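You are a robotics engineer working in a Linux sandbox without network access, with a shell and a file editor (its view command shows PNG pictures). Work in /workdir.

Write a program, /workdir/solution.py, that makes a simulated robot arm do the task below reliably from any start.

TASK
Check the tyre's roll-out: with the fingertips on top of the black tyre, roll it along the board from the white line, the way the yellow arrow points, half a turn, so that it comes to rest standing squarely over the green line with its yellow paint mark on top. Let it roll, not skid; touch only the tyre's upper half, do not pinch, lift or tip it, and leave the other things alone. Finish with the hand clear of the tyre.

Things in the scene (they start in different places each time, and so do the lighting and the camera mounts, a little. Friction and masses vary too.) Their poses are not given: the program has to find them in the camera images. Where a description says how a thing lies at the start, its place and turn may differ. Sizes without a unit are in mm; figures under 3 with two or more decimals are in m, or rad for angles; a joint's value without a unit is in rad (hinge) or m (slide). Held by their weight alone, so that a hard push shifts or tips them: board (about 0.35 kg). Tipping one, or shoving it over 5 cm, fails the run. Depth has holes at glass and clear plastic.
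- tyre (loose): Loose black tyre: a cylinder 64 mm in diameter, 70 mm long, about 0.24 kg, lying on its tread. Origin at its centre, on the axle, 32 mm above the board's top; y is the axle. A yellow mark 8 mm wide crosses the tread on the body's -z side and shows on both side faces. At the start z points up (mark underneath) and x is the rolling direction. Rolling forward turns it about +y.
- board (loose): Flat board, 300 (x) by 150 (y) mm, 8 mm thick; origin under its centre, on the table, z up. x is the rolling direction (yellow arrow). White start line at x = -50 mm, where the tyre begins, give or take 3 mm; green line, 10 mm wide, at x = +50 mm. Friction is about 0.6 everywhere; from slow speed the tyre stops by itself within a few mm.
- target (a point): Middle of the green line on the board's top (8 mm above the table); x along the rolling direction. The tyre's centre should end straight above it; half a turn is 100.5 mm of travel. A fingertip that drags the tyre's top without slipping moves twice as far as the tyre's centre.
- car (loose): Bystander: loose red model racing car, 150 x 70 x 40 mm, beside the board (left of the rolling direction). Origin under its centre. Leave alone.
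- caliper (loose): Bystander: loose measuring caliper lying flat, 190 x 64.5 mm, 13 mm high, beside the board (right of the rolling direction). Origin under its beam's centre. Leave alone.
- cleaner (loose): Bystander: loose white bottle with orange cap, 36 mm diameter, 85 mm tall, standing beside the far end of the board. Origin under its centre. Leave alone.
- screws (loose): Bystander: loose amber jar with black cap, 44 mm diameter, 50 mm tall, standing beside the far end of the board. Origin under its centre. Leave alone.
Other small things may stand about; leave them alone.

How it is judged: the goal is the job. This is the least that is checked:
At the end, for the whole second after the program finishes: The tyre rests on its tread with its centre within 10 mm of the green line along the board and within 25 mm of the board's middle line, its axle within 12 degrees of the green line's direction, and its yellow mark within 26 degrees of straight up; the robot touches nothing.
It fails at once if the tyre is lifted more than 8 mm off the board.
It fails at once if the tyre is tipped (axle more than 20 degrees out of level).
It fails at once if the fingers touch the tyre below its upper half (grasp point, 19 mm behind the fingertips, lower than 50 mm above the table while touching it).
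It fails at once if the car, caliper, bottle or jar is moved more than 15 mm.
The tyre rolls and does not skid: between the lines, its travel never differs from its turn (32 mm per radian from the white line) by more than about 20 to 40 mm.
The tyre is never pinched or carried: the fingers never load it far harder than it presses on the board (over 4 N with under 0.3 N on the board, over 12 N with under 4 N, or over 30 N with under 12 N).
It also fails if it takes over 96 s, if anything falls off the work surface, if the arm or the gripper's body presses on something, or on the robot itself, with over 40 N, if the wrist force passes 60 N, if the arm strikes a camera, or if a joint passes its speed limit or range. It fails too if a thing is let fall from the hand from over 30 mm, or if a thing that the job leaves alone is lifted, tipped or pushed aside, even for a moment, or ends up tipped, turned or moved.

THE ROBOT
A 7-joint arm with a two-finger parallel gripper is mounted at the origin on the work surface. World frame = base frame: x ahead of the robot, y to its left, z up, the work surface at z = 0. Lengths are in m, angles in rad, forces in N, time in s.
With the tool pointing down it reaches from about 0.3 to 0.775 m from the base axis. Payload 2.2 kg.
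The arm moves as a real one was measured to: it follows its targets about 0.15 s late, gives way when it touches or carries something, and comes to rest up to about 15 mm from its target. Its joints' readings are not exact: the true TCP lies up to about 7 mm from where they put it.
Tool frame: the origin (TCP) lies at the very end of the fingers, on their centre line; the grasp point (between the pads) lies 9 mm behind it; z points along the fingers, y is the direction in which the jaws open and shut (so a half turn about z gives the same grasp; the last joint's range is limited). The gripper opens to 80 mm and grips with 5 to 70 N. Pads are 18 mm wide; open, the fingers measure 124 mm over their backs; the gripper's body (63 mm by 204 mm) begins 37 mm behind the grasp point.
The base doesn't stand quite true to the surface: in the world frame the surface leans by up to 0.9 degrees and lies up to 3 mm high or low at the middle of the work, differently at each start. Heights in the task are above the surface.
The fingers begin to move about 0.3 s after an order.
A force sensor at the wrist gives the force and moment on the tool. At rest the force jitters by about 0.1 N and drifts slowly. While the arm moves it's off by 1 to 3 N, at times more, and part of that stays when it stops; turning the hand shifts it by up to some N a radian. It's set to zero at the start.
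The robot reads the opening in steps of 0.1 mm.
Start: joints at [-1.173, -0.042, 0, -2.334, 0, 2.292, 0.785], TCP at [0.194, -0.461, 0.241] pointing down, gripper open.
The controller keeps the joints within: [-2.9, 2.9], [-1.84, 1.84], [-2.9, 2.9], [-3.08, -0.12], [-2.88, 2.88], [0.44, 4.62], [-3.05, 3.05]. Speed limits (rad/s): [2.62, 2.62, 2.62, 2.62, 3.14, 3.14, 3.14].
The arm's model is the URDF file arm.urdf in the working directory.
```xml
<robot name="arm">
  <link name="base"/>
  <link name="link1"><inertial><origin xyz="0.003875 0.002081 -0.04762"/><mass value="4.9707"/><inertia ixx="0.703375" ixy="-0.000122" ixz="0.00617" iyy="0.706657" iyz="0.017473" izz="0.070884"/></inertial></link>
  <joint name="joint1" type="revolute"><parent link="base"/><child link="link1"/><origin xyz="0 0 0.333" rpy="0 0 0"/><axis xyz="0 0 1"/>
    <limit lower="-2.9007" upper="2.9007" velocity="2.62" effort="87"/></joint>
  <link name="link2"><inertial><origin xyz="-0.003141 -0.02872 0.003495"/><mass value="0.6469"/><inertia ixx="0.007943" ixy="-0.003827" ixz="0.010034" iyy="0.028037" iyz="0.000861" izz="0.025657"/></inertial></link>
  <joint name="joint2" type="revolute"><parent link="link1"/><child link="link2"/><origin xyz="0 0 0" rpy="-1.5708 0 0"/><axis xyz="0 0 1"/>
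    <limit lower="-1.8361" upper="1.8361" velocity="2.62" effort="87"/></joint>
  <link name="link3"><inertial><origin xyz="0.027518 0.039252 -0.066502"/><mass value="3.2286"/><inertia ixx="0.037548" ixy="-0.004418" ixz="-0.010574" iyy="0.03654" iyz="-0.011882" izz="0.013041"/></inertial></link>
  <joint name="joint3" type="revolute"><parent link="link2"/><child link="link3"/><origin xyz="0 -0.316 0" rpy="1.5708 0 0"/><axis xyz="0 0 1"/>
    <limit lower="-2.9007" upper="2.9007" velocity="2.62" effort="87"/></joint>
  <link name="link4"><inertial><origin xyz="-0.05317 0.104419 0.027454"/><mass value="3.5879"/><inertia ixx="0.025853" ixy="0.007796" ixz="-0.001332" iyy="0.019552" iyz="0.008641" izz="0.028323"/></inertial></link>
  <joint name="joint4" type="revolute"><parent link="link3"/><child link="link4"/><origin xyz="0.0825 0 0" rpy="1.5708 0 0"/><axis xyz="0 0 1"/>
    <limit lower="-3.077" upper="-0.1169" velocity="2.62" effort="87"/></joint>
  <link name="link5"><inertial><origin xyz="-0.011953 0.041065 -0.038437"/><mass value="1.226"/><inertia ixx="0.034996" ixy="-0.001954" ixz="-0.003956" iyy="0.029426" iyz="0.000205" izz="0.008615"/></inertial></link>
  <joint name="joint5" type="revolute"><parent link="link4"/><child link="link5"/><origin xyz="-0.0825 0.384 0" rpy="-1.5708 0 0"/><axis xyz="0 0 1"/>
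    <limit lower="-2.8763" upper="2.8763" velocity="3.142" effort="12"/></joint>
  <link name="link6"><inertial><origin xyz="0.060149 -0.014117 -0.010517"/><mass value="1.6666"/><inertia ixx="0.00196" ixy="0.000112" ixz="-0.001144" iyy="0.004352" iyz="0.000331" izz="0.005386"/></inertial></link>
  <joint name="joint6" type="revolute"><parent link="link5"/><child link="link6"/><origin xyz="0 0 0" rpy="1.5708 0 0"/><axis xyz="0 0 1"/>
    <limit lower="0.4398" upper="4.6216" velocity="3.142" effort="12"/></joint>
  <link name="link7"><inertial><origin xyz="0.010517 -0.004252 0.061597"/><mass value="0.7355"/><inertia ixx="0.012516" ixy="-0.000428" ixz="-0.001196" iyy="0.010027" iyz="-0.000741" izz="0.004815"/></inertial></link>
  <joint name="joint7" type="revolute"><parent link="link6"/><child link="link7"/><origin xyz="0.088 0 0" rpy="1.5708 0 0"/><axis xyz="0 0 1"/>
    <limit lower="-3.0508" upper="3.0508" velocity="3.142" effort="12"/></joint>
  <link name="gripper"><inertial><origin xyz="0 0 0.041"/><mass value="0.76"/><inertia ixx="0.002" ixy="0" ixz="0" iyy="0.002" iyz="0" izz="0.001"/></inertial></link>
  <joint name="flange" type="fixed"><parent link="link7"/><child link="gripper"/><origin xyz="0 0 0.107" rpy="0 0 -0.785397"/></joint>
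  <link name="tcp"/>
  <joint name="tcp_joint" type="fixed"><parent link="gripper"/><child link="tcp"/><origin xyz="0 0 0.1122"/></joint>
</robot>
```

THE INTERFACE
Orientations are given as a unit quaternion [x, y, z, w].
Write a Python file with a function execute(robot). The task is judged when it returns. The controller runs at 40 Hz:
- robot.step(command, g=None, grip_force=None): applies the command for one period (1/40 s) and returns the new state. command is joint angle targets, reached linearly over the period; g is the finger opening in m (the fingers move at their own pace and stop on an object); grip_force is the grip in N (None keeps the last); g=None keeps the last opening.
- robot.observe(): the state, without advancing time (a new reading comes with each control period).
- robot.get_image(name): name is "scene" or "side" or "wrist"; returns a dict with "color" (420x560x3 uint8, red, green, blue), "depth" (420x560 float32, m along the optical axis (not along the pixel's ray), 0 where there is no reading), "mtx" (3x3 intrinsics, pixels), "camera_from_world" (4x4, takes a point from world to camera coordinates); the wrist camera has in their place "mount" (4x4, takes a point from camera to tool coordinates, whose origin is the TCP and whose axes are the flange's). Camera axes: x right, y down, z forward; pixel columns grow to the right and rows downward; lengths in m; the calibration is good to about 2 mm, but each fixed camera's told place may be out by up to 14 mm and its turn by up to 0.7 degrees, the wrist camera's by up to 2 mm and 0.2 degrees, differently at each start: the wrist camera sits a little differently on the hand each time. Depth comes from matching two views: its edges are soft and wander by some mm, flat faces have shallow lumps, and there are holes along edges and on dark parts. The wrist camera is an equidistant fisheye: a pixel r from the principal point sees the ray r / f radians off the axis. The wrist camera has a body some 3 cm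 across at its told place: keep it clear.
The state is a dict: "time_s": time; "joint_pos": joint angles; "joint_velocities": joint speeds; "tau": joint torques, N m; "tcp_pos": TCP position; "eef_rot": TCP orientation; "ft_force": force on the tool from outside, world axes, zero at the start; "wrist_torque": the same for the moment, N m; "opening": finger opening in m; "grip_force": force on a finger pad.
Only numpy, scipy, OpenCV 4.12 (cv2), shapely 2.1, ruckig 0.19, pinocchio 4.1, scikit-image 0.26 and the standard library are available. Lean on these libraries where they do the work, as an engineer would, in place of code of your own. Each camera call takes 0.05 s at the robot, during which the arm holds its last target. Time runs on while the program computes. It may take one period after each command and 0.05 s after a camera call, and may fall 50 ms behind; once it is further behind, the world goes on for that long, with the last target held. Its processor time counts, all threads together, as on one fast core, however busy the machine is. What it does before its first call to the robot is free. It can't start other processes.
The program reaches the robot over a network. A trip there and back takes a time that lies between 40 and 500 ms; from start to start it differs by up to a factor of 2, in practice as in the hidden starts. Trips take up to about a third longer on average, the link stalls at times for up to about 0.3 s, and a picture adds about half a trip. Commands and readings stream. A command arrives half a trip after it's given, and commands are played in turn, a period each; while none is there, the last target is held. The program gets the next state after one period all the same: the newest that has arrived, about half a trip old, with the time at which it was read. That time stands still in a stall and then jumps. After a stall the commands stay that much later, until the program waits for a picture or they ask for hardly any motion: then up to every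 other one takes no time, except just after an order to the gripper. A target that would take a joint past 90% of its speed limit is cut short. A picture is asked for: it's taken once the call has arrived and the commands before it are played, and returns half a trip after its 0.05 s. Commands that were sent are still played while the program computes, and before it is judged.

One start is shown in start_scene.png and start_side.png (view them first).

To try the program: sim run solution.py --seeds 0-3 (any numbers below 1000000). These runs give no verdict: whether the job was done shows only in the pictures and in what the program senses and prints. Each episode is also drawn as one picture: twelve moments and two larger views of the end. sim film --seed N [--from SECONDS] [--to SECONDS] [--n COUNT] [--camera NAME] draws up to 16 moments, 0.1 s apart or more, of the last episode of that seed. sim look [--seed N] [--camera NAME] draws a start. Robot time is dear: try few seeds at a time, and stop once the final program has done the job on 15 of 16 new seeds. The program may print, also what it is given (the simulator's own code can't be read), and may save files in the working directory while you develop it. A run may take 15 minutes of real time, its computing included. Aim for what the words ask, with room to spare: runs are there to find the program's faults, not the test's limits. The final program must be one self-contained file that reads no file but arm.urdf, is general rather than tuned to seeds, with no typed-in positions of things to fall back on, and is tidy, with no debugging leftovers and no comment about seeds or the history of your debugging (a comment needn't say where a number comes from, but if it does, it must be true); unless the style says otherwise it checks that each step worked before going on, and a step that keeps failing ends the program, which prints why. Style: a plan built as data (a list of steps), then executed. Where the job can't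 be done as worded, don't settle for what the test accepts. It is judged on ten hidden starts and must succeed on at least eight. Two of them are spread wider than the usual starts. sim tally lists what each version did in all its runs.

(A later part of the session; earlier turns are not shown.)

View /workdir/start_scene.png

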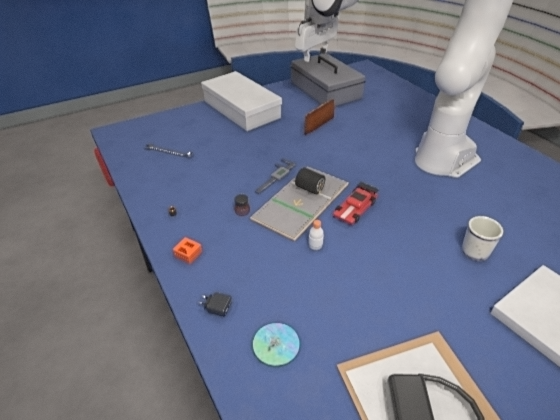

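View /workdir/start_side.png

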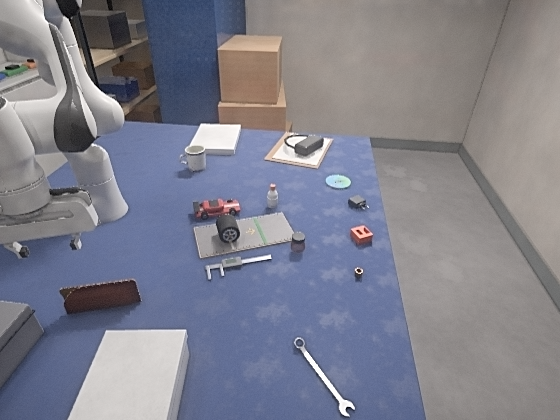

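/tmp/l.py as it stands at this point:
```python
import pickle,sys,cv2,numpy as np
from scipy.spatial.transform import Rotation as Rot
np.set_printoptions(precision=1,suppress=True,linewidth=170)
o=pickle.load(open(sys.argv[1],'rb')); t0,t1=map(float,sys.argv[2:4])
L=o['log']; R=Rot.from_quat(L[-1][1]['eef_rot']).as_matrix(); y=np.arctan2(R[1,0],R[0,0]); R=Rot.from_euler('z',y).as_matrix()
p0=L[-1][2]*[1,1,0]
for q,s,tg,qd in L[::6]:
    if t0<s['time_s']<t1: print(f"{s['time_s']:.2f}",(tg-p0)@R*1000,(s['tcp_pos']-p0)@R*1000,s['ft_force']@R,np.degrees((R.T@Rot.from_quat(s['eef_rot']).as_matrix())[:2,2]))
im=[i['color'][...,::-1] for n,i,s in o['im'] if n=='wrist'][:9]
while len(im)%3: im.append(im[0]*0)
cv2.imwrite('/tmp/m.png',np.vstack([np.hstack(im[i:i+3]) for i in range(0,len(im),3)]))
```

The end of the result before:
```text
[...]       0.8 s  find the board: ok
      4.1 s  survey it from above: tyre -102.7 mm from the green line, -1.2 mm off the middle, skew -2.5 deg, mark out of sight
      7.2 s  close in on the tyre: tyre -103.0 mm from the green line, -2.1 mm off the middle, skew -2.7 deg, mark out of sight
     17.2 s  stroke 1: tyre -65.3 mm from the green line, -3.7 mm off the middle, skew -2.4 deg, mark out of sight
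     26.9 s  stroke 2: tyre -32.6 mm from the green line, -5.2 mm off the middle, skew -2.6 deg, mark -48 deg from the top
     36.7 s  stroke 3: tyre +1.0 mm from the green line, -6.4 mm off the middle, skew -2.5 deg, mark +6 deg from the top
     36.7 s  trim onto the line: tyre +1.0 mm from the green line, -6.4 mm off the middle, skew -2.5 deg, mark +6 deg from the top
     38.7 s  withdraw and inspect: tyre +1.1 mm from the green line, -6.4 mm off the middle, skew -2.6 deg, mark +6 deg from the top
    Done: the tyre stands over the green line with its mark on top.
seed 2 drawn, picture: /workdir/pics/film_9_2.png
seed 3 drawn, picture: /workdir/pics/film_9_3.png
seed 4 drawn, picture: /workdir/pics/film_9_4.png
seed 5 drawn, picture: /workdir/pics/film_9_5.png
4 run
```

```bash
cd /workdir; sed -i 's/_arm\[0\].trip/_arm[0].delay/' dev/wrap.txt; cat solution.py > dev/trim.py; cat >> dev/trim.py <<'EOF'

_bp = build_plan
def build_plan():
    p = _bp(); trim = p[-2]
    off = lambda x: Step(f"offset {x}", Job.roll_to, Job.check_at, do=dict(x=x, tolerance=0.001), expect=dict(x=x, tolerance=0.004))
    return p[:-3] + [off(0.006), trim, off(-0.0045), trim, p[-1]]
EOF
cat dev/wrap.txt >> dev/trim.py; sim run dev/trim.py --seeds 6; python3 /tmp/l.py $(ls -t dev/rec_*|head -1) 15 46
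```

```text
seed 6: ran (70.79 s, 0.25 s of it while the program computed)
  peaks (forces smoothed over 0.04 s; joint_speed as a share of its limit): {'wrist_N': 9.57, 'joint_speed': 0.36}
  printed:
      0.9 s  find the board: ok
      4.0 s  survey it from above: tyre -97.2 mm from the green line, +2.8 mm off the middle, skew -1.1 deg, mark out of sight
      7.0 s  close in on the tyre: tyre -97.4 mm from the green line, +2.1 mm off the middle, skew -0.9 deg, mark out of sight
     17.1 s  stroke 1: tyre -66.3 mm from the green line, +1.8 mm off the middle, skew -0.9 deg, mark out of sight
     27.7 s  stroke 2: tyre -32.8 mm from the green line, +1.3 mm off the middle, skew -1.0 deg, mark out of sight
     38.6 s  offset 0.006: tyre +6.8 mm from the green line, +0.6 mm off the middle, skew -1.0 deg, mark +6 deg from the top
     48.2 s  trim onto the line: tyre -0.7 mm from the green line, +0.5 mm off the middle, skew -1.0 deg, mark -6 deg from the top
     57.5 s  offset -0.0045: tyre -5.0 mm from the green line, +0.9 mm off the middle, skew -0.9 deg, mark -13 deg from the top
     67.0 s  trim onto the line: tyre +0.5 mm from the green line, +0.9 mm off the middle, skew -1.1 deg, mark -4 deg from the top
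     69.2 s  withdraw and inspect: tyre +0.7 mm from the green line, +0.7 mm off the middle, skew -0.9 deg, mark -5 deg from the top
    Done: the tyre stands over the green line with its mark on top.
    trip 0.28 dev/rec_18145482.pkl
seed 6 drawn, picture: /workdir/pics/film_10_6.png
1 run
15.01 [-35.5   2.5 115.1] [-32.5   1.4  88.2] [-1.3 -0.7 -0.2] [0.3 0.1]
15.16 [-35.5   2.5 118. ] [-32.1   1.4 101.3] [-1.1  0.2  0.4] [0.3 0.1]
15.30 [-35.5   2.5 118.4] [-32.5   1.4 110.8] [-1.2 -0.8  0.3] [0.2 0.1]
15.44 [-40.2   2.5 118.4] [-33.1   1.4 116.3] [-1.5  0.1 -0.1] [0.2 0.1]
15.60 [-53.3   2.4 118.3] [-33.6   1.4 118.6] [-1.5 -0.3  0. ] [0.1 0.1]
15.76 [-64.4   2.3 118.3] [-34.4   1.4 118. ] [-1.1 -0.1  0.1] [0.  0.1]
15.91 [-66.4   2.3 118.3] [-39.6   1.3 114.6] [-0.7 -0.4 -0.4] [-0.2  0.1]
16.06 [-66.4   2.3 118.3] [-50.8   1.4 112.7] [-1.9 -0.2  0. ] [-0.3  0.1]
16.20 [-66.4   2.3 118.3] [-61.5   1.7 114.3] [-1.5 -1.  -0. ] [-0.3  0. ]
16.36 [-66.4   2.3 118.3] [-66.5   1.7 116.8] [-1.8 -0.4  0.4] [-0.1  0.1]
16.50 [-66.4   2.3 118.3] [-67.1   1.7 116.9] [-1.3 -0.3  0. ] [0.  0.1]
17.05 [-66.4   2.3 118.2] [-67.2   1.7 116.6] [-1.1 -0.4  0. ] [0.  0.1]
17.29 [-66.3   2.2 114.1] [-67.2   1.7 116.6] [-1.3 -0.3 -0.1] [0.  0.1]
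17.45 [-66.    1.8 104.3] [-67.2   1.7 116.6] [-1.1 -0.3 -0.1] [0.  0.1]
17.60 [-65.8   1.5  95. ] [-67.4   1.7 116.4] [-1.2 -0.4 -0.1] [0.  0.1]
17.75 [-65.7   1.4  92.1] [-69.2   1.7 113.7] [-1.2 -0.3  0.7] [-0.1  0.1]
17.90 [-65.7   1.4  92.1] [-70.    1.7 105.2] [-1.1 -0.9  1.3] [-0.1  0.1]
18.05 [-65.7   1.4  92.1] [-70.2   1.7  94.1] [-1.5 -0.2 -0.4] [-0.2  0.1]
18.20 [-65.7   1.4  92.1] [-69.    1.7  90.6] [-1.4 -0.3  0.1] [-0.1  0.1]
18.35 [-65.7   1.4  92.1] [-67.4   1.7  91.9] [-1.5 -0.6  0.6] [0.1 0.1]
18.50 [-65.7   1.4  91.8] [-67.3   1.8  92. ] [-1.5 -0.5  0.4] [0.2 0.1]
18.65 [-65.5   1.4  88.9] [-67.3   1.8  92. ] [-1.5 -0.4  0.3] [0.2 0.1]
18.80 [-65.2   1.3  83.7] [-67.3   1.7  92. ] [-1.5 -0.3  0.3] [0.2 0.1]
18.93 [-64.9   1.2  79. ] [-67.3   1.8  92. ] [-1.6 -0.4  0.5] [0.2 0.1]
19.10 [-64.8   1.1  77.2] [-67.8   1.7  89.7] [-1.4 -0.3  0.5] [-0.   0.1]
19.25 [-64.8   1.1  76.5] [-68.    1.7  84.2] [-1.6 -0.3 -0.3] [-0.1  0.1]
19.40 [-64.8   1.1  75.4] [-67.5   1.8  78.9] [-1.4 -0.4  0.1] [-0.1  0.1]
19.54 [-64.8   1.1  74.2] [-66.8   1.8  77.2] [-1.3 -0.5  0.1] [-0.1  0.1]
19.70 [-64.8   1.1  73.1] [-66.5   1.8  77.4] [-1.3 -0.5  0.3] [-0.1  0.1]
19.85 [-64.8   1.1  72. ] [-66.6   1.8  76.6] [-1.3 -0.3  0.4] [-0.1  0.1]
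19.99 [-64.8   1.1  71. ] [-66.7   1.8  75.3] [-1.6 -0.1  1.3] [-0.1  0.1]
20.15 [-64.8   1.   69.9] [-66.5   1.8  75.2] [-1.7  0.1  1.6] [-0.   0.1]
20.15 [-64.8   1.   69.1] [-66.5   1.8  75.2] [-1.7  0.1  1.6] [-0.   0.1]
20.44 [-64.8   1.   68.2] [-66.3   1.8  74.9] [-2.  -0.   3.4] [0.  0.1]
20.59 [-64.8   1.   67.6] [-66.3   1.8  74.9] [-2.  -0.2  3.5] [0.  0.1]
20.75 [-64.8   1.   67.1] [-66.2   1.8  74.7] [-2.2 -0.2  4.2] [0.  0.1]
20.90 [-64.8   1.   66.6] [-66.1   1.8  74.6] [-2.3 -0.2  4.9] [0.1 0.1]
21.05 [-64.7   1.   66.4] [-66.    1.7  74.6] [-2.3 -0.4  5.3] [0.1 0.1]
21.20 [-63.5   1.   66.3] [-66.    1.7  74.5] [-2.4 -0.3  5.8] [0.1 0.1]
21.35 [-60.1   1.   66.5] [-65.9   1.7  74.5] [-2.4 -0.3  6.3] [0.1 0.1]
21.50 [-54.5   1.1  66.8] [-65.8   1.7  74.4] [-2.6 -0.3  6.7] [0.1 0.1]
21.65 [-47.1   1.1  66.9] [-64.6   1.7  74.7] [-2.3 -0.3  5.5] [0.2 0.1]
21.80 [-38.8   1.2  66.9] [-61.2   1.7  75.3] [-2.  -0.1  4.4] [0.3 0.1]
21.94 [-30.7   1.3  66.6] [-56.4   1.5  75.8] [-1.9  0.2  4.7] [0.3 0.1]
22.10 [-23.9   1.3  66.3] [-49.4   1.3  76.2] [-2.2 -0.3  4.5] [0.4 0.1]
22.25 [-19.    1.3  66. ] [-41.4   1.1  76.4] [-1.5 -0.7  4.6] [0.4 0.1]
22.38 [-16.4   1.4  65.7] [-34.1   0.9  76.4] [-1.  -1.   4.5] [0.4 0.1]
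22.55 [-15.6   1.4  65.4] [-25.6   0.6  76.3] [-1.8 -0.6  5.3] [0.4 0.1]
22.69 [-15.6   1.4  65.1] [-20.1   0.5  76.1] [-1.4 -0.2  5.2] [0.4 0.1]
22.85 [-15.6   1.4  64.9] [-16.    0.4  76. ] [-1.3 -0.8  6.2] [0.4 0.1]
23.00 [-15.6   1.4  64.9] [-14.1   0.3  75.9] [-1.2 -0.9  7. ] [0.4 0.1]
23.15 [-15.6   1.4  65. ] [-13.6   0.3  75.8] [-1.2 -1.2  7. ] [0.4 0.1]
23.30 [-15.    1.4  65.1] [-13.6   0.3  75.8] [-1.2 -1.2  7.3] [0.4 0.1]
23.45 [-12.    1.4  65.2] [-13.6   0.3  75.8] [-1.1 -1.3  7.2] [0.4 0.1]
23.59 [-7.6  1.4 65.3] [-13.6   0.3  75.8] [-1.2 -1.2  7.1] [0.4 0.1]
23.74 [-3.9  1.4 65.2] [-13.2   0.3  75.8] [-1.4 -1.3  6.2] [0.4 0.1]
23.90 [-2.6  1.5 65.1] [-10.9   0.3  75.7] [-1.2 -1.5  5.1] [0.3 0.1]
24.03 [-2.5  1.4 65. ] [-7.4  0.2 75.4] [-0.6 -1.   5.3] [0.4 0.1]
24.20 [-2.5  1.4 64.8] [-3.1  0.1 74.8] [-0.8 -1.2  5.5] [0.4 0.1]
24.35 [-2.5  1.4 64.6] [-1.   0.  74.5] [-0.2 -1.1  5.5] [0.4 0.1]
24.49 [-2.5  1.4 64.4] [-0.4  0.  74.4] [-0.4 -1.5  5.7] [0.4 0.1]
24.65 [-2.5  1.5 65.1] [-0.4  0.  74.4] [-0.4 -1.5  5.9] [0.4 0.1]
24.78 [-2.5  1.5 68.5] [-0.4  0.  74.4] [-0.5 -1.6  6. ] [0.4 0.1]
24.95 [-2.6  1.6 75.7] [-0.4  0.  74.4] [-0.4 -1.5  6.1] [0.4 0.1]
25.08 [-2.6  1.7 85.8] [-0.3  0.  74.5] [-0.5 -1.4  5. ] [0.4 0.1]
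25.25 [-2.6  1.8 96.9] [-0.2  0.  74.8] [-0.9 -1.2  2.9] [0.4 0.1]
25.39 [ -2.6   1.9 106.9] [-0.6 -0.  76.5] [-1.2 -0.3 -0.3] [0.3 0.1]
25.54 [ -2.7   2.  114.1] [-0.1  0.  84.8] [-0.7 -0.1 -0.6] [0.3 0.1]
25.70 [ -2.7   2.1 117.6] [ 0.5  0.  98.9] [-1.7 -0.3  0.6] [0.3 0.1]
25.85 [ -2.7   2.1 118.2] [  0.4   0.  109.8] [-0.8 -0.4  0.4] [0.3 0.1]
25.98 [ -5.8   2.  118.2] [ -0.1  -0.  115.5] [-1.5 -0.6  0.4] [0.2 0.1]
26.15 [-17.8   1.9 118.2] [ -0.6  -0.  118.3] [-1.5 -0.3 -0.1] [0.1 0.1]
26.29 [-29.9   1.8 118.2] [ -1.   -0.  118.1] [-1.  -0.3  0.1] [0.1 0.1]
26.44 [-33.    1.7 118.2] [ -4.6  -0.1 115.3] [-0.9 -0.1 -0.4] [-0.1  0.1]
26.59 [-33.    1.7 118.2] [-14.1  -0.2 112.7] [-0.8  0.  -0.1] [-0.2  0.1]
26.75 [-33.    1.7 118.2] [-26.3  -0.3 113.9] [-1.5  0.1  0. ] [-0.3  0.1]
26.90 [-33.    1.7 118.2] [-32.1  -0.3 116.4] [-1.8 -0.3  0.2] [-0.1  0.1]
27.05 [-33.    1.7 118.2] [-33.3  -0.4 116.7] [-1.2 -0.5  0.2] [-0.   0.1]
27.69 [-33.    1.7 118.2] [-33.5  -0.4 116.3] [-1.2 -0.5  0.2] [0.  0.1]
27.83 [-33.2   1.6 116.1] [-33.5  -0.4 116.3] [-1.3 -0.6  0.4] [0.  0.1]
27.99 [-33.9   1.2 107.7] [-33.5  -0.4 116.3] [-1.3 -0.5  0.3] [0.  0.1]
28.14 [-34.8   0.7  97.4] [-33.5  -0.4 116.2] [-1.2 -0.5  0.6] [0.  0.1]
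28.29 [-35.3   0.4  92.2] [-34.9  -0.4 114.5] [-0.9 -0.   0.5] [-0.1  0.1]
28.43 [-35.3   0.4  91.9] [-38.   -0.4 108.2] [-1.5  0.1  0.5] [-0.2  0.1]
28.59 [-35.3   0.4  91.9] [-40.   -0.5  96.9] [-1.4 -0.8 -0.2] [-0.2  0.1]
28.73 [-35.3   0.4  91.9] [-39.9  -0.8  90.7] [-1.6 -0.4 -1.2] [-0.1  0.1]
28.88 [-35.3   0.4  91.9] [-39.4  -1.   90.5] [-1.5 -0.6  0.1] [0.  0.1]
29.04 [-35.3   0.4  91.4] [-39.3  -1.   90.6] [-1.6 -0.7 -0. ] [0.1 0.1]
29.18 [-34.8   0.5  88.4] [-39.3  -1.   90.6] [-1.5 -0.7 -0. ] [0.1 0.1]
29.33 [-34.2   0.6  83.1] [-39.3  -1.   90.6] [-1.5 -0.7 -0. ] [0.1 0.1]
29.49 [-33.5   0.8  78.4] [-39.3  -1.   90.6] [-1.5 -0.7 -0. ] [0.1 0.1]
29.64 [-33.2   0.8  76.3] [-39.1  -1.   89.4] [-1.4 -0.2 -0.1] [0.  0.1]
29.79 [-33.2   0.8  75.7] [-37.5  -0.9  84.6] [-1.5 -0.4  0.4] [-0.1  0.1]
29.93 [-33.2   0.8  74.7] [-36.4  -0.9  78.7] [-1.9 -0.1  0. ] [-0.1  0.1]
30.07 [-33.2   0.8  73.7] [-35.5  -0.9  76.1] [-1.5 -0.  -0.3] [-0.1  0.1]
30.23 [-33.2   0.8  72.7] [-34.8  -0.9  76.4] [-1.4 -0.1  0.2] [-0.   0.1]
30.38 [-33.2   0.8  71.6] [-34.9  -0.9  75.9] [-1.5 -0.7  0.2] [-0.1  0.1]
30.54 [-33.2   0.8  70.7] [-35.2  -0.9  74.7] [-1.6 -0.4  0.6] [-0.1  0.1]
30.69 [-33.2   0.7  69.7] [-35.   -0.9  74.5] [-1.7 -0.1  1.2] [-0.1  0.1]
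30.82 [-33.2   0.7  68.9] [-35.   -0.9  74.3] [-1.8 -0.2  1.8] [-0.1  0.1]
30.99 [-33.2   0.7  68.2] [-34.9  -0.9  74.1] [-2.  -0.1  2.9] [-0.   0.1]
31.14 [-33.2   0.7  67.6] [-34.9  -0.9  74. ] [-2.2 -0.2  3.3] [-0.   0.1]
31.29 [-33.2   0.7  67.1] [-34.8  -0.9  73.9] [-2.3 -0.2  3.8] [-0.   0.1]
31.44 [-33.2   0.7  66.8] [-34.8  -0.9  73.8] [-2.6 -0.2  4.4] [-0.   0.1]
31.59 [-32.8   0.7  66.6] [-34.7  -0.9  73.8] [-2.7 -0.3  4.7] [0.  0.1]
31.74 [-31.1   0.7  66.7] [-34.7  -0.9  73.7] [-2.7 -0.3  5.3] [0.  0.1]
31.89 [-27.6   0.7  67.1] [-34.7  -0.9  73.7] [-2.9 -0.4  5.4] [0.  0.1]
32.04 [-22.1   0.8  67.6] [-33.9  -0.9  73.9] [-2.7 -0.2  4.7] [0.1 0.1]
32.17 [-15.    0.8  67.8] [-31.7  -0.9  74.4] [-2.2 -0.7  3.7] [0.2 0.1]
32.33 [-7.   0.9 67.6] [-28.   -0.9  75. ] [-2.2 -1.5  4.1] [0.2 0.1]
32.49 [ 1.4  0.9 67.2] [-22.1  -1.   75.7] [-1.7 -1.   3.5] [0.2 0.1]
32.63 [ 9.2  1.  66.9] [-15.6  -1.2  76.1] [-1.9 -0.9  3.7] [0.3 0.1]
32.78 [15.8  1.  66.5] [-7.7 -1.5 76.3] [-1.4 -0.9  3.2] [0.3 0.1]
32.94 [20.7  1.  66.1] [ 1.  -1.6 76.3] [-1.3 -1.4  3.8] [0.4 0.1]
33.07 [23.6  1.  65.7] [ 7.3 -1.8 76.2] [-1.1 -1.8  4.6] [0.4 0.1]
33.24 [24.7  1.  65.5] [15.1 -2.  76. ] [-1.3 -1.8  5.4] [0.4 0.1]
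33.38 [24.9  1.  65.4] [20.1 -2.1 75.9] [-1.4 -2.   5.4] [0.3 0.1]
33.54 [24.9  1.  65.4] [23.8 -2.1 75.6] [-0.7 -1.8  5.9] [0.3 0.1]
33.69 [24.9  1.  65.4] [25.6 -2.2 75.4] [-1.2 -2.1  6.2] [0.3 0.1]
33.84 [24.9  1.  65.4] [26.2 -2.2 75.3] [-1.1 -2.1  6.5] [0.3 0.1]
33.99 [25.2  1.  65.6] [26.3 -2.2 75.3] [-1.2 -2.   6.4] [0.3 0.1]
34.12 [27.8  1.  65.7] [26.3 -2.2 75.3] [-1.1 -2.1  6.3] [0.3 0.1]
34.29 [33.1  1.1 65.5] [26.3 -2.2 75.3] [-1.  -2.   6.2] [0.3 0.1]
34.44 [38.4  1.1 65.1] [26.5 -2.2 75.3] [-1.  -1.8  5.6] [0.3 0.1]
34.58 [41.1  1.1 64.8] [28.  -2.2 75.3] [-1.4 -1.9  4.6] [0.3 0.1]
34.74 [41.3  1.1 64.6] [32.7 -2.2 74.7] [-1.2 -2.1  4.3] [0.3 0.1]
34.89 [41.3  1.1 64.4] [37.6 -2.3 74. ] [-0.8 -1.9  3.9] [0.3 0.1]
35.04 [41.3  1.1 64.1] [41.1 -2.4 73.3] [-0.5 -2.3  5. ] [0.3 0.1]
35.19 [41.3  1.1 63.8] [42.5 -2.4 73. ] [-0.7 -1.9  4.8] [0.4 0.1]
35.34 [41.3  1.1 63.7] [42.8 -2.4 72.8] [-0.7 -2.   4.8] [0.4 0.1]
35.49 [41.3  1.1 64.6] [42.8 -2.4 72.8] [-0.7 -1.8  5. ] [0.4 0.1]
35.64 [41.3  1.2 68.6] [42.8 -2.4 72.8] [-0.6 -1.9  5.1] [0.4 0.1]
35.78 [41.3  1.3 76.1] [42.8 -2.4 72.8] [-0.6 -1.9  4.9] [0.4 0.1]
35.93 [41.3  1.4 86.3] [42.9 -2.4 73. ] [-0.9 -1.8  3.4] [0.4 0.1]
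36.09 [41.3  1.5 97.3] [43.  -2.4 73.5] [-1.5 -1.4  1.2] [0.4 0.1]
36.24 [ 41.2   1.7 107.1] [42.8 -2.1 76.7] [-1.3 -0.3 -0.4] [0.3 0.1]
36.39 [ 41.2   1.7 114.1] [43.5 -1.7 87.3] [-1.3 -0.4 -0.8] [0.3 0.1]
36.54 [ 41.2   1.8 117.4] [ 43.9  -1.4 100.5] [-1.1 -0.6  0.2] [0.3 0.2]
36.69 [ 41.2   1.8 118. ] [ 43.8  -1.2 110.4] [-1.2 -0.4  0.3] [0.3 0.2]
36.83 [ 37.6   1.7 118. ] [ 43.6  -1.1 115.8] [-1.4 -0.5 -0. ] [0.2 0.2]
36.98 [ 23.7   1.2 118. ] [ 43.4  -1.1 118.1] [-1.5 -0.4  0.1] [0.2 0.2]
37.14 [  9.9   0.8 118. ] [ 42.8  -1.1 117.7] [-1.3 -0.6  0.6] [0.1 0.2]
37.29 [  6.2   0.7 118. ] [ 38.8  -1.1 114.3] [-0.1 -0.7 -0.1] [-0.   0.2]
37.44 [  6.2   0.7 118. ] [ 28.3  -1.2 112.1] [-0.9 -0.6  0.1] [-0.1  0.2]
37.59 [  6.2   0.7 118. ] [ 15.6  -1.3 113.8] [-1.7  0.3 -0.2] [-0.2  0.2]
37.74 [  6.2   0.7 118. ] [  8.5  -1.3 116.5] [-1.4 -0.6 -0.1] [-0.1  0.2]
37.89 [  6.2   0.7 118. ] [  6.5  -1.3 116.6] [-1.2 -0.3 -0. ] [-0.   0.2]
38.04 [  6.2   0.7 118. ] [  6.2  -1.4 115.8] [-1.1 -0.4 -0. ] [0.  0.2]
38.71 [  6.5   0.6 117.6] [  6.3  -1.3 115.8] [-1.  -0.3 -0. ] [0.  0.2]
38.86 [  9.4   0.4 113.9] [  6.3  -1.4 115.8] [-1.  -0.4 -0. ] [0.  0.2]
39.01 [ 15.4   0.  106.3] [  6.3  -1.4 115.8] [-1.  -0.3  0. ] [0.  0.2]
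39.16 [21.9 -0.5 98. ] [  6.4  -1.4 115.9] [-1.3 -0.3  0.1] [0.1 0.2]
39.31 [26.  -0.8 92.8] [  8.   -1.3 115.3] [-1.6 -0.2  0.3] [0.2 0.2]
39.46 [26.8 -0.8 91.7] [ 12.7  -1.3 109. ] [-1.6  0.2  0.7] [0.2 0.2]
39.60 [26.8 -0.8 91.7] [ 18.4  -1.4 100.5] [-1.5 -0.4 -0.3] [0.1 0.2]
39.76 [26.8 -0.8 91.7] [23.6 -1.8 94.1] [-1.4 -0.3 -0.4] [0.  0.2]
39.89 [26.8 -0.8 91.7] [25.7 -1.9 93.3] [-1.1  0.2 -0.3] [0.  0.2]
40.06 [26.8 -0.8 91.7] [26.4 -1.9 94.5] [-1.3 -0.5  0. ] [-0.   0.2]
40.21 [26.8 -0.8 91.4] [26.3 -1.9 94.5] [-1.4 -0.3  0.1] [-0.   0.2]
40.34 [26.9 -0.7 88.5] [26.3 -1.9 94.5] [-1.6 -0.2 -0.1] [-0.1  0.2]
40.51 [26.9 -0.6 83.3] [26.3 -1.9 94.5] [-1.6 -0.2  0.1] [-0.1  0.2]
40.66 [27.  -0.5 79. ] [26.1 -2.  94. ] [-1.4  0.1  0.3] [-0.1  0.2]
40.75 [27.  -0.4 77.7] [25.5 -1.9 91.9] [-1.8 -0.4 -0.1] [-0.2  0.2]
40.95 [27.  -0.4 76.8] [25.2 -2.  83.2] [-1.  -0.6  0.1] [-0.2  0.2]
41.10 [27.  -0.5 75.7] [25.1 -1.9 78.6] [-1.6 -0.4 -0.6] [-0.2  0.2]
41.25 [27.  -0.5 74.6] [25.3 -1.9 78.2] [-1.1 -0.5 -0. ] [-0.1  0.2]
41.41 [27.  -0.5 73.5] [25.3 -1.9 78.1] [-1.3 -0.4  0.1] [-0.1  0.2]
41.55 [27.  -0.5 72.4] [25.2 -2.  77.1] [-1.4 -0.5  0. ] [-0.2  0.2]
41.71 [27.  -0.5 71.3] [25.4 -2.  76.4] [-1.1 -0.3  1. ] [-0.1  0.2]
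41.86 [27.  -0.5 70.4] [25.5 -1.9 76.3] [-1.2 -0.3  1.9] [-0.1  0.2]
42.00 [27.  -0.5 69.7] [25.6 -1.9 76.2] [-1.5 -0.5  2.5] [-0.   0.2]
42.16 [27.  -0.6 69. ] [25.8 -1.9 76.2] [-1.6 -0.2  3.5] [0.  0.2]
42.31 [27.  -0.6 68.5] [26.  -1.9 76.1] [-1.5 -0.4  4. ] [0.1 0.2]
42.46 [27.  -0.6 68.1] [26.1 -1.9 76. ] [-1.5 -0.6  4.6] [0.1 0.2]
42.60 [26.3 -0.6 67.9] [26.2 -1.9 76. ] [-1.3 -0.6  5. ] [0.1 0.2]
42.75 [23.5 -0.6 67.7] [26.4 -1.9 76. ] [-1.2 -0.5  5.6] [0.2 0.2]
42.90 [19.9 -0.6 67.6] [26.5 -1.9 75.9] [-1.1 -0.6  5.7] [0.2 0.2]
43.06 [17.2 -0.6 67.5] [26.8 -1.9 75.8] [-1.2 -0.6  8.5] [0.3 0.2]
43.21 [16.4 -0.6 67.8] [26.8 -1.9 75.7] [-0.7 -0.2  9.6] [0.6 0.2]
43.36 [16.4 -0.6 68.4] [24.5 -1.9 75.7] [-0.3 -0.1  9.3] [0.6 0.2]
43.51 [16.4 -0.6 69. ] [21.6 -1.9 75.8] [-0.8  0.6  8.9] [0.6 0.2]
43.59 [16.4 -0.6 69.6] [20.5 -2.  75.8] [-0.9  0.8  8.3] [0.6 0.2]
43.80 [16.4 -0.6 70. ] [19.5 -2.  75.9] [-1.   1.2  7.7] [0.5 0.2]
43.96 [16.  -0.6 70.4] [19.5 -2.  75.9] [-1.   1.1  7.6] [0.5 0.2]
44.10 [14.3 -0.6 70.7] [19.5 -2.  76. ] [-1.   1.1  7.1] [0.5 0.2]
44.26 [11.7 -0.6 70.9] [19.5 -2.  76. ] [-1.   1.1  6.4] [0.5 0.2]
44.38 [ 9.6 -0.6 71.1] [19.5 -2.  76. ] [-1.1  1.   6. ] [0.5 0.2]
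44.56 [ 8.8 -0.6 71.1] [19.1 -2.  76. ] [-0.9  1.2  6.9] [0.5 0.2]
44.70 [ 8.8 -0.6 71.2] [17.7 -2.  76. ] [-0.9  0.9  6.9] [0.5 0.2]
44.85 [ 8.8 -0.6 71.4] [15.2 -1.9 76. ] [-0.8  1.   6.3] [0.5 0.2]
45.01 [ 8.8 -0.6 71.5] [12.7 -1.8 76. ] [-1.3  1.2  6.4] [0.4 0.2]
45.16 [ 8.8 -0.6 71.6] [11.3 -1.8 76. ] [-1.   1.4  6.3] [0.4 0.2]
45.31 [ 8.8 -0.6 71.6] [10.9 -1.8 76. ] [-0.9  1.4  5.9] [0.4 0.2]
45.46 [ 8.8 -0.6 72.9] [10.9 -1.8 76. ] [-0.8  1.5  5.7] [0.4 0.2]
45.61 [ 8.8 -0.5 78.1] [10.9 -1.8 76. ] [-0.9  1.4  5.7] [0.4 0.2]
45.76 [ 8.8 -0.4 87.3] [10.9 -1.8 76.1] [-0.9  1.4  5.8] [0.4 0.2]
45.91 [ 8.7 -0.2 98.4] [10.9 -1.8 76.2] [-0.9  1.2  3.8] [0.4 0.2]
```

```bash
cd /workdir; md5sum solution.py; sim run solution.py --seeds 100-107 | grep -v -e "find the board: ok" -e "close in on the tyre: " -e "drawn"
```

```text
07b9b369bde9555d641476caf10e2f6b  solution.py
seed 100: ran (41.22 s, 0.17 s of it while the program computed)
  peaks (forces smoothed over 0.04 s; joint_speed as a share of its limit): {'wrist_N': 6.93, 'joint_speed': 0.36}
  printed:
      4.5 s  survey it from above: tyre -97.2 mm from the green line, +2.1 mm off the middle, skew +2.6 deg, mark out of sight
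     17.3 s  stroke 1: tyre -66.4 mm from the green line, +3.4 mm off the middle, skew +2.4 deg, mark out of sight
     27.4 s  stroke 2: tyre -33.3 mm from the green line, +4.8 mm off the middle, skew +2.4 deg, mark out of sight
     37.7 s  stroke 3: tyre +0.2 mm from the green line, +6.2 mm off the middle, skew +2.3 deg, mark -4 deg from the top
     37.7 s  trim onto the line: tyre +0.2 mm from the green line, +6.2 mm off the middle, skew +2.3 deg, mark -4 deg from the top
     39.8 s  withdraw and inspect: tyre +0.3 mm from the green line, +6.3 mm off the middle, skew +2.2 deg, mark -5 deg from the top
    Done: the tyre stands over the green line with its mark on top.
seed 101: ran (42.37 s, 0.17 s of it while the program computed)
  peaks (forces smoothed over 0.04 s; joint_speed as a share of its limit): {'wrist_N': 7.1, 'joint_speed': 0.36}
  printed:
      4.6 s  survey it from above: tyre -101.3 mm from the green line, +7.7 mm off the middle, skew -0.8 deg, mark out of sight
     18.1 s  stroke 1: tyre -66.4 mm from the green line, +6.8 mm off the middle, skew -0.7 deg, mark out of sight
     28.4 s  stroke 2: tyre -33.3 mm from the green line, +6.3 mm off the middle, skew -0.8 deg, mark out of sight
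     38.9 s  stroke 3: tyre +0.3 mm from the green line, +5.5 mm off the middle, skew -0.7 deg, mark +3 deg from the top
     38.9 s  trim onto the line: tyre +0.3 mm from the green line, +5.5 mm off the middle, skew -0.7 deg, mark +3 deg from the top
     40.9 s  withdraw and inspect: tyre +0.4 mm from the green line, +5.6 mm off the middle, skew -0.6 deg, mark +2 deg from the top
    Done: the tyre stands over the green line with its mark on top.
seed 102: ran (38.08 s, 0.16 s of it while the program computed)
  peaks (forces smoothed over 0.04 s; joint_speed as a share of its limit): {'wrist_N': 6.98, 'joint_speed': 0.36}
  printed:
      4.5 s  survey it from above: tyre -98.9 mm from the green line, +0.2 mm off the middle, skew +0.3 deg, mark out of sight
     16.5 s  stroke 1: tyre -65.5 mm from the green line, +0.1 mm off the middle, skew +0.5 deg, mark out of sight
     25.6 s  stroke 2: tyre -32.7 mm from the green line, +0.4 mm off the middle, skew +0.5 deg, mark -53 deg from the top
     34.9 s  stroke 3: tyre +1.2 mm from the green line, +0.6 mm off the middle, skew +0.3 deg, mark +0 deg from the top
     34.9 s  trim onto the line: tyre +1.2 mm from the green line, +0.6 mm off the middle, skew +0.3 deg, mark +0 deg from the top
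     36.7 s  withdraw and inspect: tyre +1.3 mm from the green line, +0.8 mm off the middle, skew +0.4 deg, mark +0 deg from the top
    Done: the tyre stands over the green line with its mark on top.
seed 103: ran (38.88 s, 0.19 s of it while the program computed)
  peaks (forces smoothed over 0.04 s; joint_speed as a share of its limit): {'wrist_N': 6.84, 'joint_speed': 0.29}
  printed:
      3.9 s  survey it from above: tyre -97.5 mm from the green line, -5.8 mm off the middle, skew +0.7 deg, mark out of sight
     16.3 s  stroke 1: tyre -66.4 mm from the green line, -5.7 mm off the middle, skew +0.9 deg, mark out of sight
     26.1 s  stroke 2: tyre -33.0 mm from the green line, -5.0 mm off the middle, skew +0.9 deg, mark out of sight
     35.6 s  stroke 3: tyre +0.4 mm from the green line, -4.5 mm off the middle, skew +1.0 deg, mark -3 deg from the top
     35.6 s  trim onto the line: tyre +0.4 mm from the green line, -4.5 mm off the middle, skew +1.0 deg, mark -3 deg from the top
     37.5 s  withdraw and inspect: tyre +0.3 mm from the green line, -4.3 mm off the middle, skew +0.8 deg, mark -4 deg from the top
    Done: the tyre stands over the green line with its mark on top.
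seed 104: ran (39.43 s, 0.07 s of it while the program computed)
  peaks (forces smoothed over 0.04 s; joint_speed as a share of its limit): {'wrist_N': 6.79, 'joint_speed': 0.35}
  printed:
      4.3 s  survey it from above: tyre -100.7 mm from the green line, +4.4 mm off the middle, skew -0.6 deg, mark out of sight
     16.7 s  stroke 1: tyre -66.3 mm from the green line, +3.6 mm off the middle, skew -0.5 deg, mark out of sight
     26.4 s  stroke 2: tyre -33.0 mm from the green line, +3.7 mm off the middle, skew -0.2 deg, mark out of sight
     36.2 s  stroke 3: tyre +0.6 mm from the green line, +4.2 mm off the middle, skew -0.2 deg, mark +2 deg from the top
     36.2 s  trim onto the line: tyre +0.6 mm from the green line, +4.2 mm off the middle, skew -0.2 deg, mark +2 deg from the top
     38.0 s  withdraw and inspect: tyre +0.6 mm from the green line, +4.1 mm off the middle, skew -0.2 deg, mark +2 deg from the top
    Done: the tyre stands over the green line with its mark on top.
seed 105: ran (41.68 s, 0.1 s of it while the program computed)
  peaks (forces smoothed over 0.04 s; joint_speed as a share of its limit): {'wrist_N': 7.33, 'joint_speed': 0.35}
  printed:
      4.6 s  survey it from above: tyre -100.4 mm from the green line, -4.3 mm off the middle, skew +0.1 deg, mark out of sight
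     17.8 s  stroke 1: tyre -66.3 mm from the green line, -3.8 mm off the middle, skew +0.2 deg, mark out of sight
     28.1 s  stroke 2: tyre -33.0 mm from the green line, -3.9 mm off the middle, skew +0.1 deg, mark out of sight
     38.2 s  stroke 3: tyre +0.4 mm from the green line, -4.0 mm off the middle, skew +0.2 deg, mark +2 deg from the top
     38.2 s  trim onto the line: tyre +0.4 mm from the green line, -4.0 mm off the middle, skew +0.2 deg, mark +2 deg from the top
     40.2 s  withdraw and inspect: tyre +0.6 mm from the green line, -3.8 mm off the middle, skew +0.0 deg, mark +2 deg from the top
    Done: the tyre stands over the green line with its mark on top.
seed 106: ran (39.25 s, 0.07 s of it while the program computed)
  peaks (forces smoothed over 0.04 s; joint_speed as a share of its limit): {'wrist_N': 7.08, 'joint_speed': 0.36}
  printed:
      4.1 s  survey it from above: tyre -97.0 mm from the green line, -5.1 mm off the middle, skew -2.2 deg, mark out of sight
     16.3 s  stroke 1: tyre -66.5 mm from the green line, -6.5 mm off the middle, skew -1.8 deg, mark out of sight
     26.2 s  stroke 2: tyre -33.4 mm from the green line, -7.4 mm off the middle, skew -1.8 deg, mark out of sight
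     36.1 s  stroke 3: tyre +0.4 mm from the green line, -8.9 mm off the middle, skew -1.8 deg, mark -3 deg from the top
     36.1 s  trim onto the line: tyre +0.4 mm from the green line, -8.9 mm off the middle, skew -1.8 deg, mark -3 deg from the top
     37.9 s  withdraw and inspect: tyre +0.4 mm from the green line, -8.9 mm off the middle, skew -1.8 deg, mark -4 deg from the top
    Done: the tyre stands over the green line with its mark on top.
seed 107: ran (40.21 s, 0.14 s of it while the program computed)
  peaks (forces smoothed over 0.04 s; joint_speed as a share of its limit): {'wrist_N': 6.86, 'joint_speed': 0.35}
  printed:
      4.2 s  survey it from above: tyre -100.4 mm from the green line, -5.7 mm off the middle, skew +2.8 deg, mark out of sight
     17.0 s  stroke 1: tyre -66.1 mm from the green line, -4.5 mm off the middle, skew +2.9 deg, mark out of sight
     26.8 s  stroke 2: tyre -33.4 mm from the green line, -2.9 mm off the middle, skew +2.7 deg, mark out of sight
     36.7 s  stroke 3: tyre +0.1 mm from the green line, -1.0 mm off the middle, skew +3.1 deg, mark +1 deg from the top
     36.7 s  trim onto the line: tyre +0.1 mm from the green line, -1.0 mm off the middle, skew +3.1 deg, mark +1 deg from the top
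     38.8 s  withdraw and inspect: tyre +0.2 mm from the green line, -1.1 mm off the middle, skew +2.7 deg, mark +0 deg from the top
    Done: the tyre stands over the green line with its mark on top.
8 run
```

```bash
cd /workdir; sim run solution.py --seeds 108-115 | grep -v -e "find the board: ok" -e "close in on the tyre: " -e "drawn" -e "s  stroke [12]:" -e printed; sim tally; python3 - <<'EOF'
import cv2,glob,numpy as np
ims=[]
for s in range(100,116):
    im=cv2.imread(glob.glob(f'pics/film_*_{s}.png')[0]); w=cv2.resize(im[675:,:600],(440,330)); cv2.putText(w,str(s),(380,25),0,.7,(0,255,255),2); ims.append(w)
cv2.imwrite('/tmp/m.png',np.vstack([np.hstack(ims[i:i+4]) for i in range(0,16,4)]))
EOF
sim film --seed 115 --from 28 --to 37 --n 12 --camera wrist
```

View /tmp/m.png

```text
seed 108: ran (41.31 s, 0.17 s of it while the program computed)
  peaks (forces smoothed over 0.04 s; joint_speed as a share of its limit): {'wrist_N': 7.03, 'joint_speed': 0.35}
      4.2 s  survey it from above: tyre -101.3 mm from the green line, -5.6 mm off the middle, skew +2.2 deg, mark out of sight
     37.9 s  stroke 3: tyre +0.1 mm from the green line, -2.1 mm off the middle, skew +2.1 deg, mark +3 deg from the top
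     37.9 s  trim onto the line: tyre +0.1 mm from the green line, -2.1 mm off the middle, skew +2.1 deg, mark +3 deg from the top
     39.9 s  withdraw and inspect: tyre +0.2 mm from the green line, -2.2 mm off the middle, skew +2.2 deg, mark +3 deg from the top
    Done: the tyre stands over the green line with its mark on top.
seed 109: ran (39.74 s, 0.17 s of it while the program computed)
  peaks (forces smoothed over 0.04 s; joint_speed as a share of its limit): {'wrist_N': 6.71, 'joint_speed': 0.36}
      4.4 s  survey it from above: tyre -99.6 mm from the green line, -4.2 mm off the middle, skew -0.5 deg, mark out of sight
     36.5 s  stroke 3: tyre +0.4 mm from the green line, -4.6 mm off the middle, skew +0.1 deg, mark -1 deg from the top
     36.5 s  trim onto the line: tyre +0.4 mm from the green line, -4.6 mm off the middle, skew +0.1 deg, mark -1 deg from the top
     38.3 s  withdraw and inspect: tyre +0.5 mm from the green line, -4.6 mm off the middle, skew -0.3 deg, mark -1 deg from the top
    Done: the tyre stands over the green line with its mark on top.
seed 110: ran (39.48 s, 0.13 s of it while the program computed)
  peaks (forces smoothed over 0.04 s; joint_speed as a share of its limit): {'wrist_N': 6.98, 'joint_speed': 0.36}
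      4.0 s  survey it from above: tyre -101.6 mm from the green line, +6.0 mm off the middle, skew +1.1 deg, mark out of sight
     36.3 s  stroke 3: tyre +0.7 mm from the green line, +8.7 mm off the middle, skew +1.2 deg, mark +3 deg from the top
     36.3 s  trim onto the line: tyre +0.7 mm from the green line, +8.7 mm off the middle, skew +1.2 deg, mark +3 deg from the top
     38.1 s  withdraw and inspect: tyre +0.6 mm from the green line, +8.6 mm off the middle, skew +1.2 deg, mark +3 deg from the top
    Done: the tyre stands over the green line with its mark on top.
seed 111: ran (36.83 s, 0.14 s of it while the program computed)
  peaks (forces smoothed over 0.04 s; joint_speed as a share of its limit): {'wrist_N': 6.44, 'joint_speed': 0.35}
      3.0 s  survey it from above: tyre -98.2 mm from the green line, -5.9 mm off the middle, skew +2.9 deg, mark out of sight
     33.7 s  stroke 3: tyre +0.1 mm from the green line, -1.3 mm off the middle, skew +2.8 deg, mark -3 deg from the top
     33.7 s  trim onto the line: tyre +0.1 mm from the green line, -1.3 mm off the middle, skew +2.8 deg, mark -3 deg from the top
     35.4 s  withdraw and inspect: tyre -0.0 mm from the green line, -1.3 mm off the middle, skew +2.4 deg, mark -3 deg from the top
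    Done: the tyre stands over the green line with its mark on top.
seed 112: ran (37.68 s, 0.11 s of it while the program computed)
  peaks (forces smoothed over 0.04 s; joint_speed as a share of its limit): {'wrist_N': 6.83, 'joint_speed': 0.36}
      4.0 s  survey it from above: tyre -102.5 mm from the green line, -0.2 mm off the middle, skew -1.2 deg, mark out of sight
     34.6 s  stroke 3: tyre +0.5 mm from the green line, -2.7 mm off the middle, skew -1.3 deg, mark +5 deg from the top
     34.6 s  trim onto the line: tyre +0.5 mm from the green line, -2.7 mm off the middle, skew -1.3 deg, mark +5 deg from the top
     36.3 s  withdraw and inspect: tyre +0.6 mm from the green line, -2.8 mm off the middle, skew -1.4 deg, mark +5 deg from the top
    Done: the tyre stands over the green line with its mark on top.
seed 113: ran (37.75 s, 0.11 s of it while the program computed)
  peaks (forces smoothed over 0.04 s; joint_speed as a share of its limit): {'wrist_N': 6.97, 'joint_speed': 0.36}
      3.5 s  survey it from above: tyre -100.6 mm from the green line, +7.9 mm off the middle, skew -1.4 deg, mark out of sight
     34.5 s  stroke 3: tyre +0.9 mm from the green line, +5.0 mm off the middle, skew -1.6 deg, mark +1 deg from the top
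     34.5 s  trim onto the line: tyre +0.9 mm from the green line, +5.0 mm off the middle, skew -1.6 deg, mark +1 deg from the top
     36.4 s  withdraw and inspect: tyre +1.1 mm from the green line, +5.0 mm off the middle, skew -1.8 deg, mark +1 deg from the top
    Done: the tyre stands over the green line with its mark on top.
seed 114: ran (38.03 s, 0.09 s of it while the program computed)
  peaks (forces smoothed over 0.04 s; joint_speed as a share of its limit): {'wrist_N': 6.67, 'joint_speed': 0.3}
      3.4 s  survey it from above: tyre -99.3 mm from the green line, +2.2 mm off the middle, skew +0.2 deg, mark out of sight
     34.7 s  stroke 3: tyre -0.1 mm from the green line, +2.7 mm off the middle, skew -0.2 deg, mark -1 deg from the top
     34.7 s  trim onto the line: tyre -0.1 mm from the green line, +2.7 mm off the middle, skew -0.2 deg, mark -1 deg from the top
     36.6 s  withdraw and inspect: tyre +0.1 mm from the green line, +2.7 mm off the middle, skew +0.0 deg, mark -1 deg from the top
    Done: the tyre stands over the green line with its mark on top.
seed 115: ran (36.94 s, 0.23 s of it while the program computed)
  peaks (forces smoothed over 0.04 s; joint_speed as a share of its limit): {'wrist_N': 6.7, 'joint_speed': 0.36}
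      3.4 s  survey it from above: tyre -103.3 mm from the green line, -6.6 mm off the middle, skew -0.3 deg, mark out of sight
     33.8 s  stroke 3: tyre +0.8 mm from the green line, -6.8 mm off the middle, skew -0.4 deg, mark +7 deg from the top
     33.8 s  trim onto the line: tyre +0.8 mm from the green line, -6.8 mm off the middle, skew -0.4 deg, mark +7 deg from the top
     35.5 s  withdraw and inspect: tyre +0.9 mm from the green line, -7.0 mm off the middle, skew -0.6 deg, mark +6 deg from the top
    Done: the tyre stands over the green line with its mark on top.
8 run
version 1, dev/probe.py: 3 runs, on seeds 0-2; peak wrist force 1 N, highest fall 0 mm, largest shift of a thing to be left alone 0 mm
version 2, dev/logged.py: 2 runs, on seeds 0-1; peak wrist force 7 N, highest fall 0 mm, largest shift of a thing to be left alone 0 mm
version 3, dev/logged.py: 4 runs, on seeds 2-5; peak wrist force 7 N, highest fall 0 mm, largest shift of a thing to be left alone 0 mm
version 4, dev/trim.py: 1 runs, on seeds 6; peak wrist force 10 N, highest fall 0 mm, largest shift of a thing to be left alone 0 mm
version 5, solution.py as it stands: 16 runs, on seeds 100-115; peak wrist force 7 N, highest fall 0 mm, largest shift of a thing to be left alone 0 mm
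picture: /workdir/pics/part_0_115.png
```

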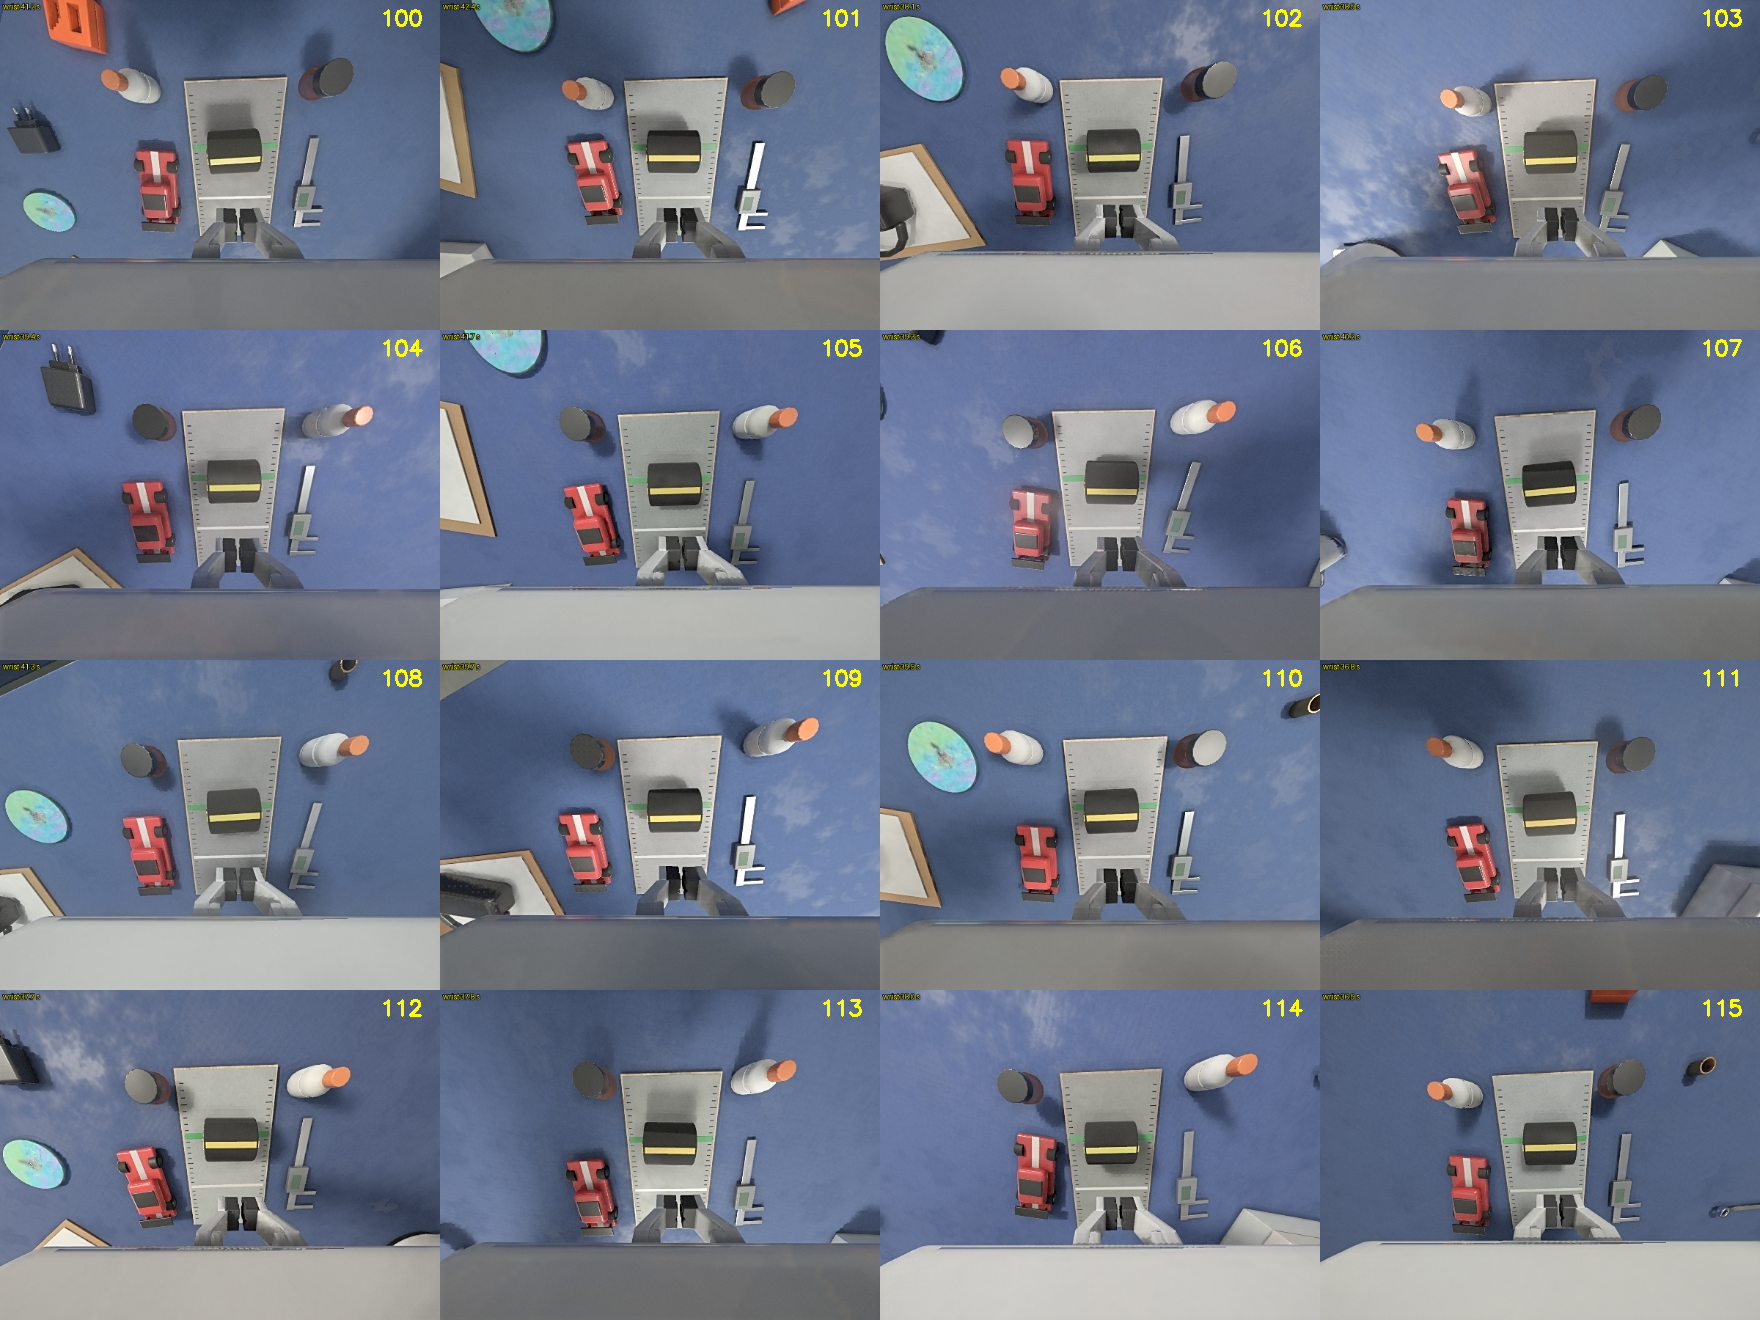

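View /workdir/pics/part_0_115.png

```bash
cd /workdir; md5sum solution.py; grep -n -i -e seed -e debug -e "open(" solution.py; rm -rf __pycache__ dev/__pycache__
```

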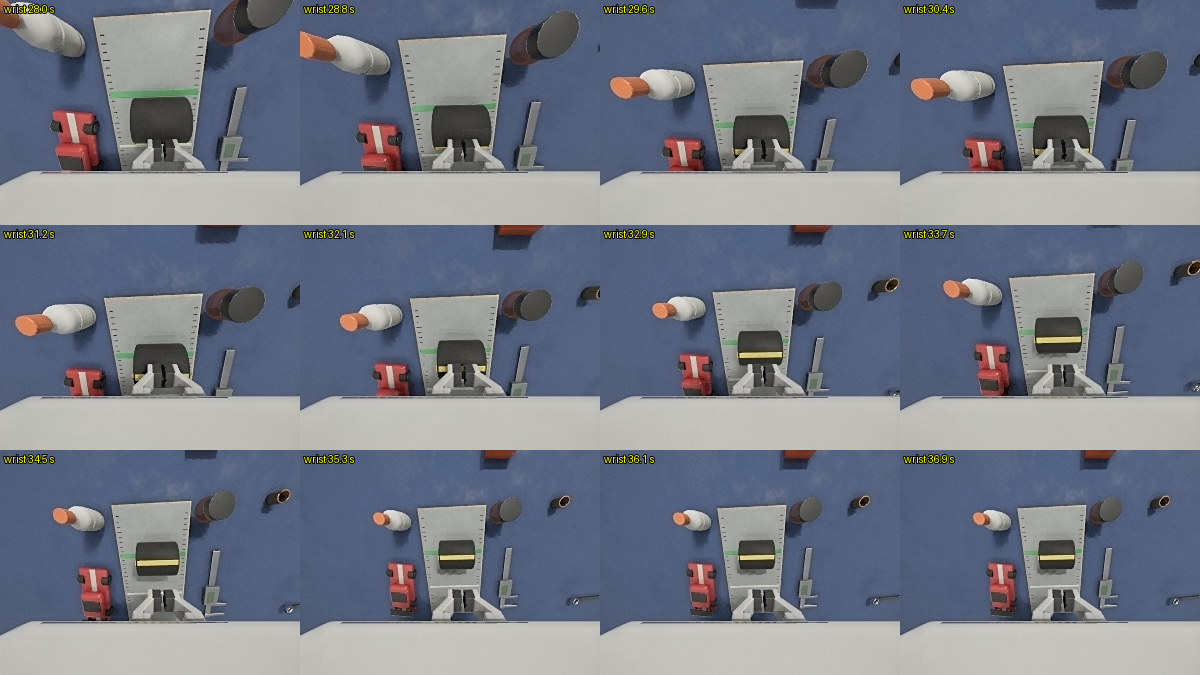

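```text
07b9b369bde9555d641476caf10e2f6b  solution.py
335:        seed = self.q.copy()
336:        seed[0] = np.arctan2(position[1], position[0])
337:        seed[6] = (np.pi / 4 + seed[0] - yaw + np.pi) % (2 * np.pi) - np.pi
338:        start, goal = self.q, self.solve(position, yaw, seed)
```

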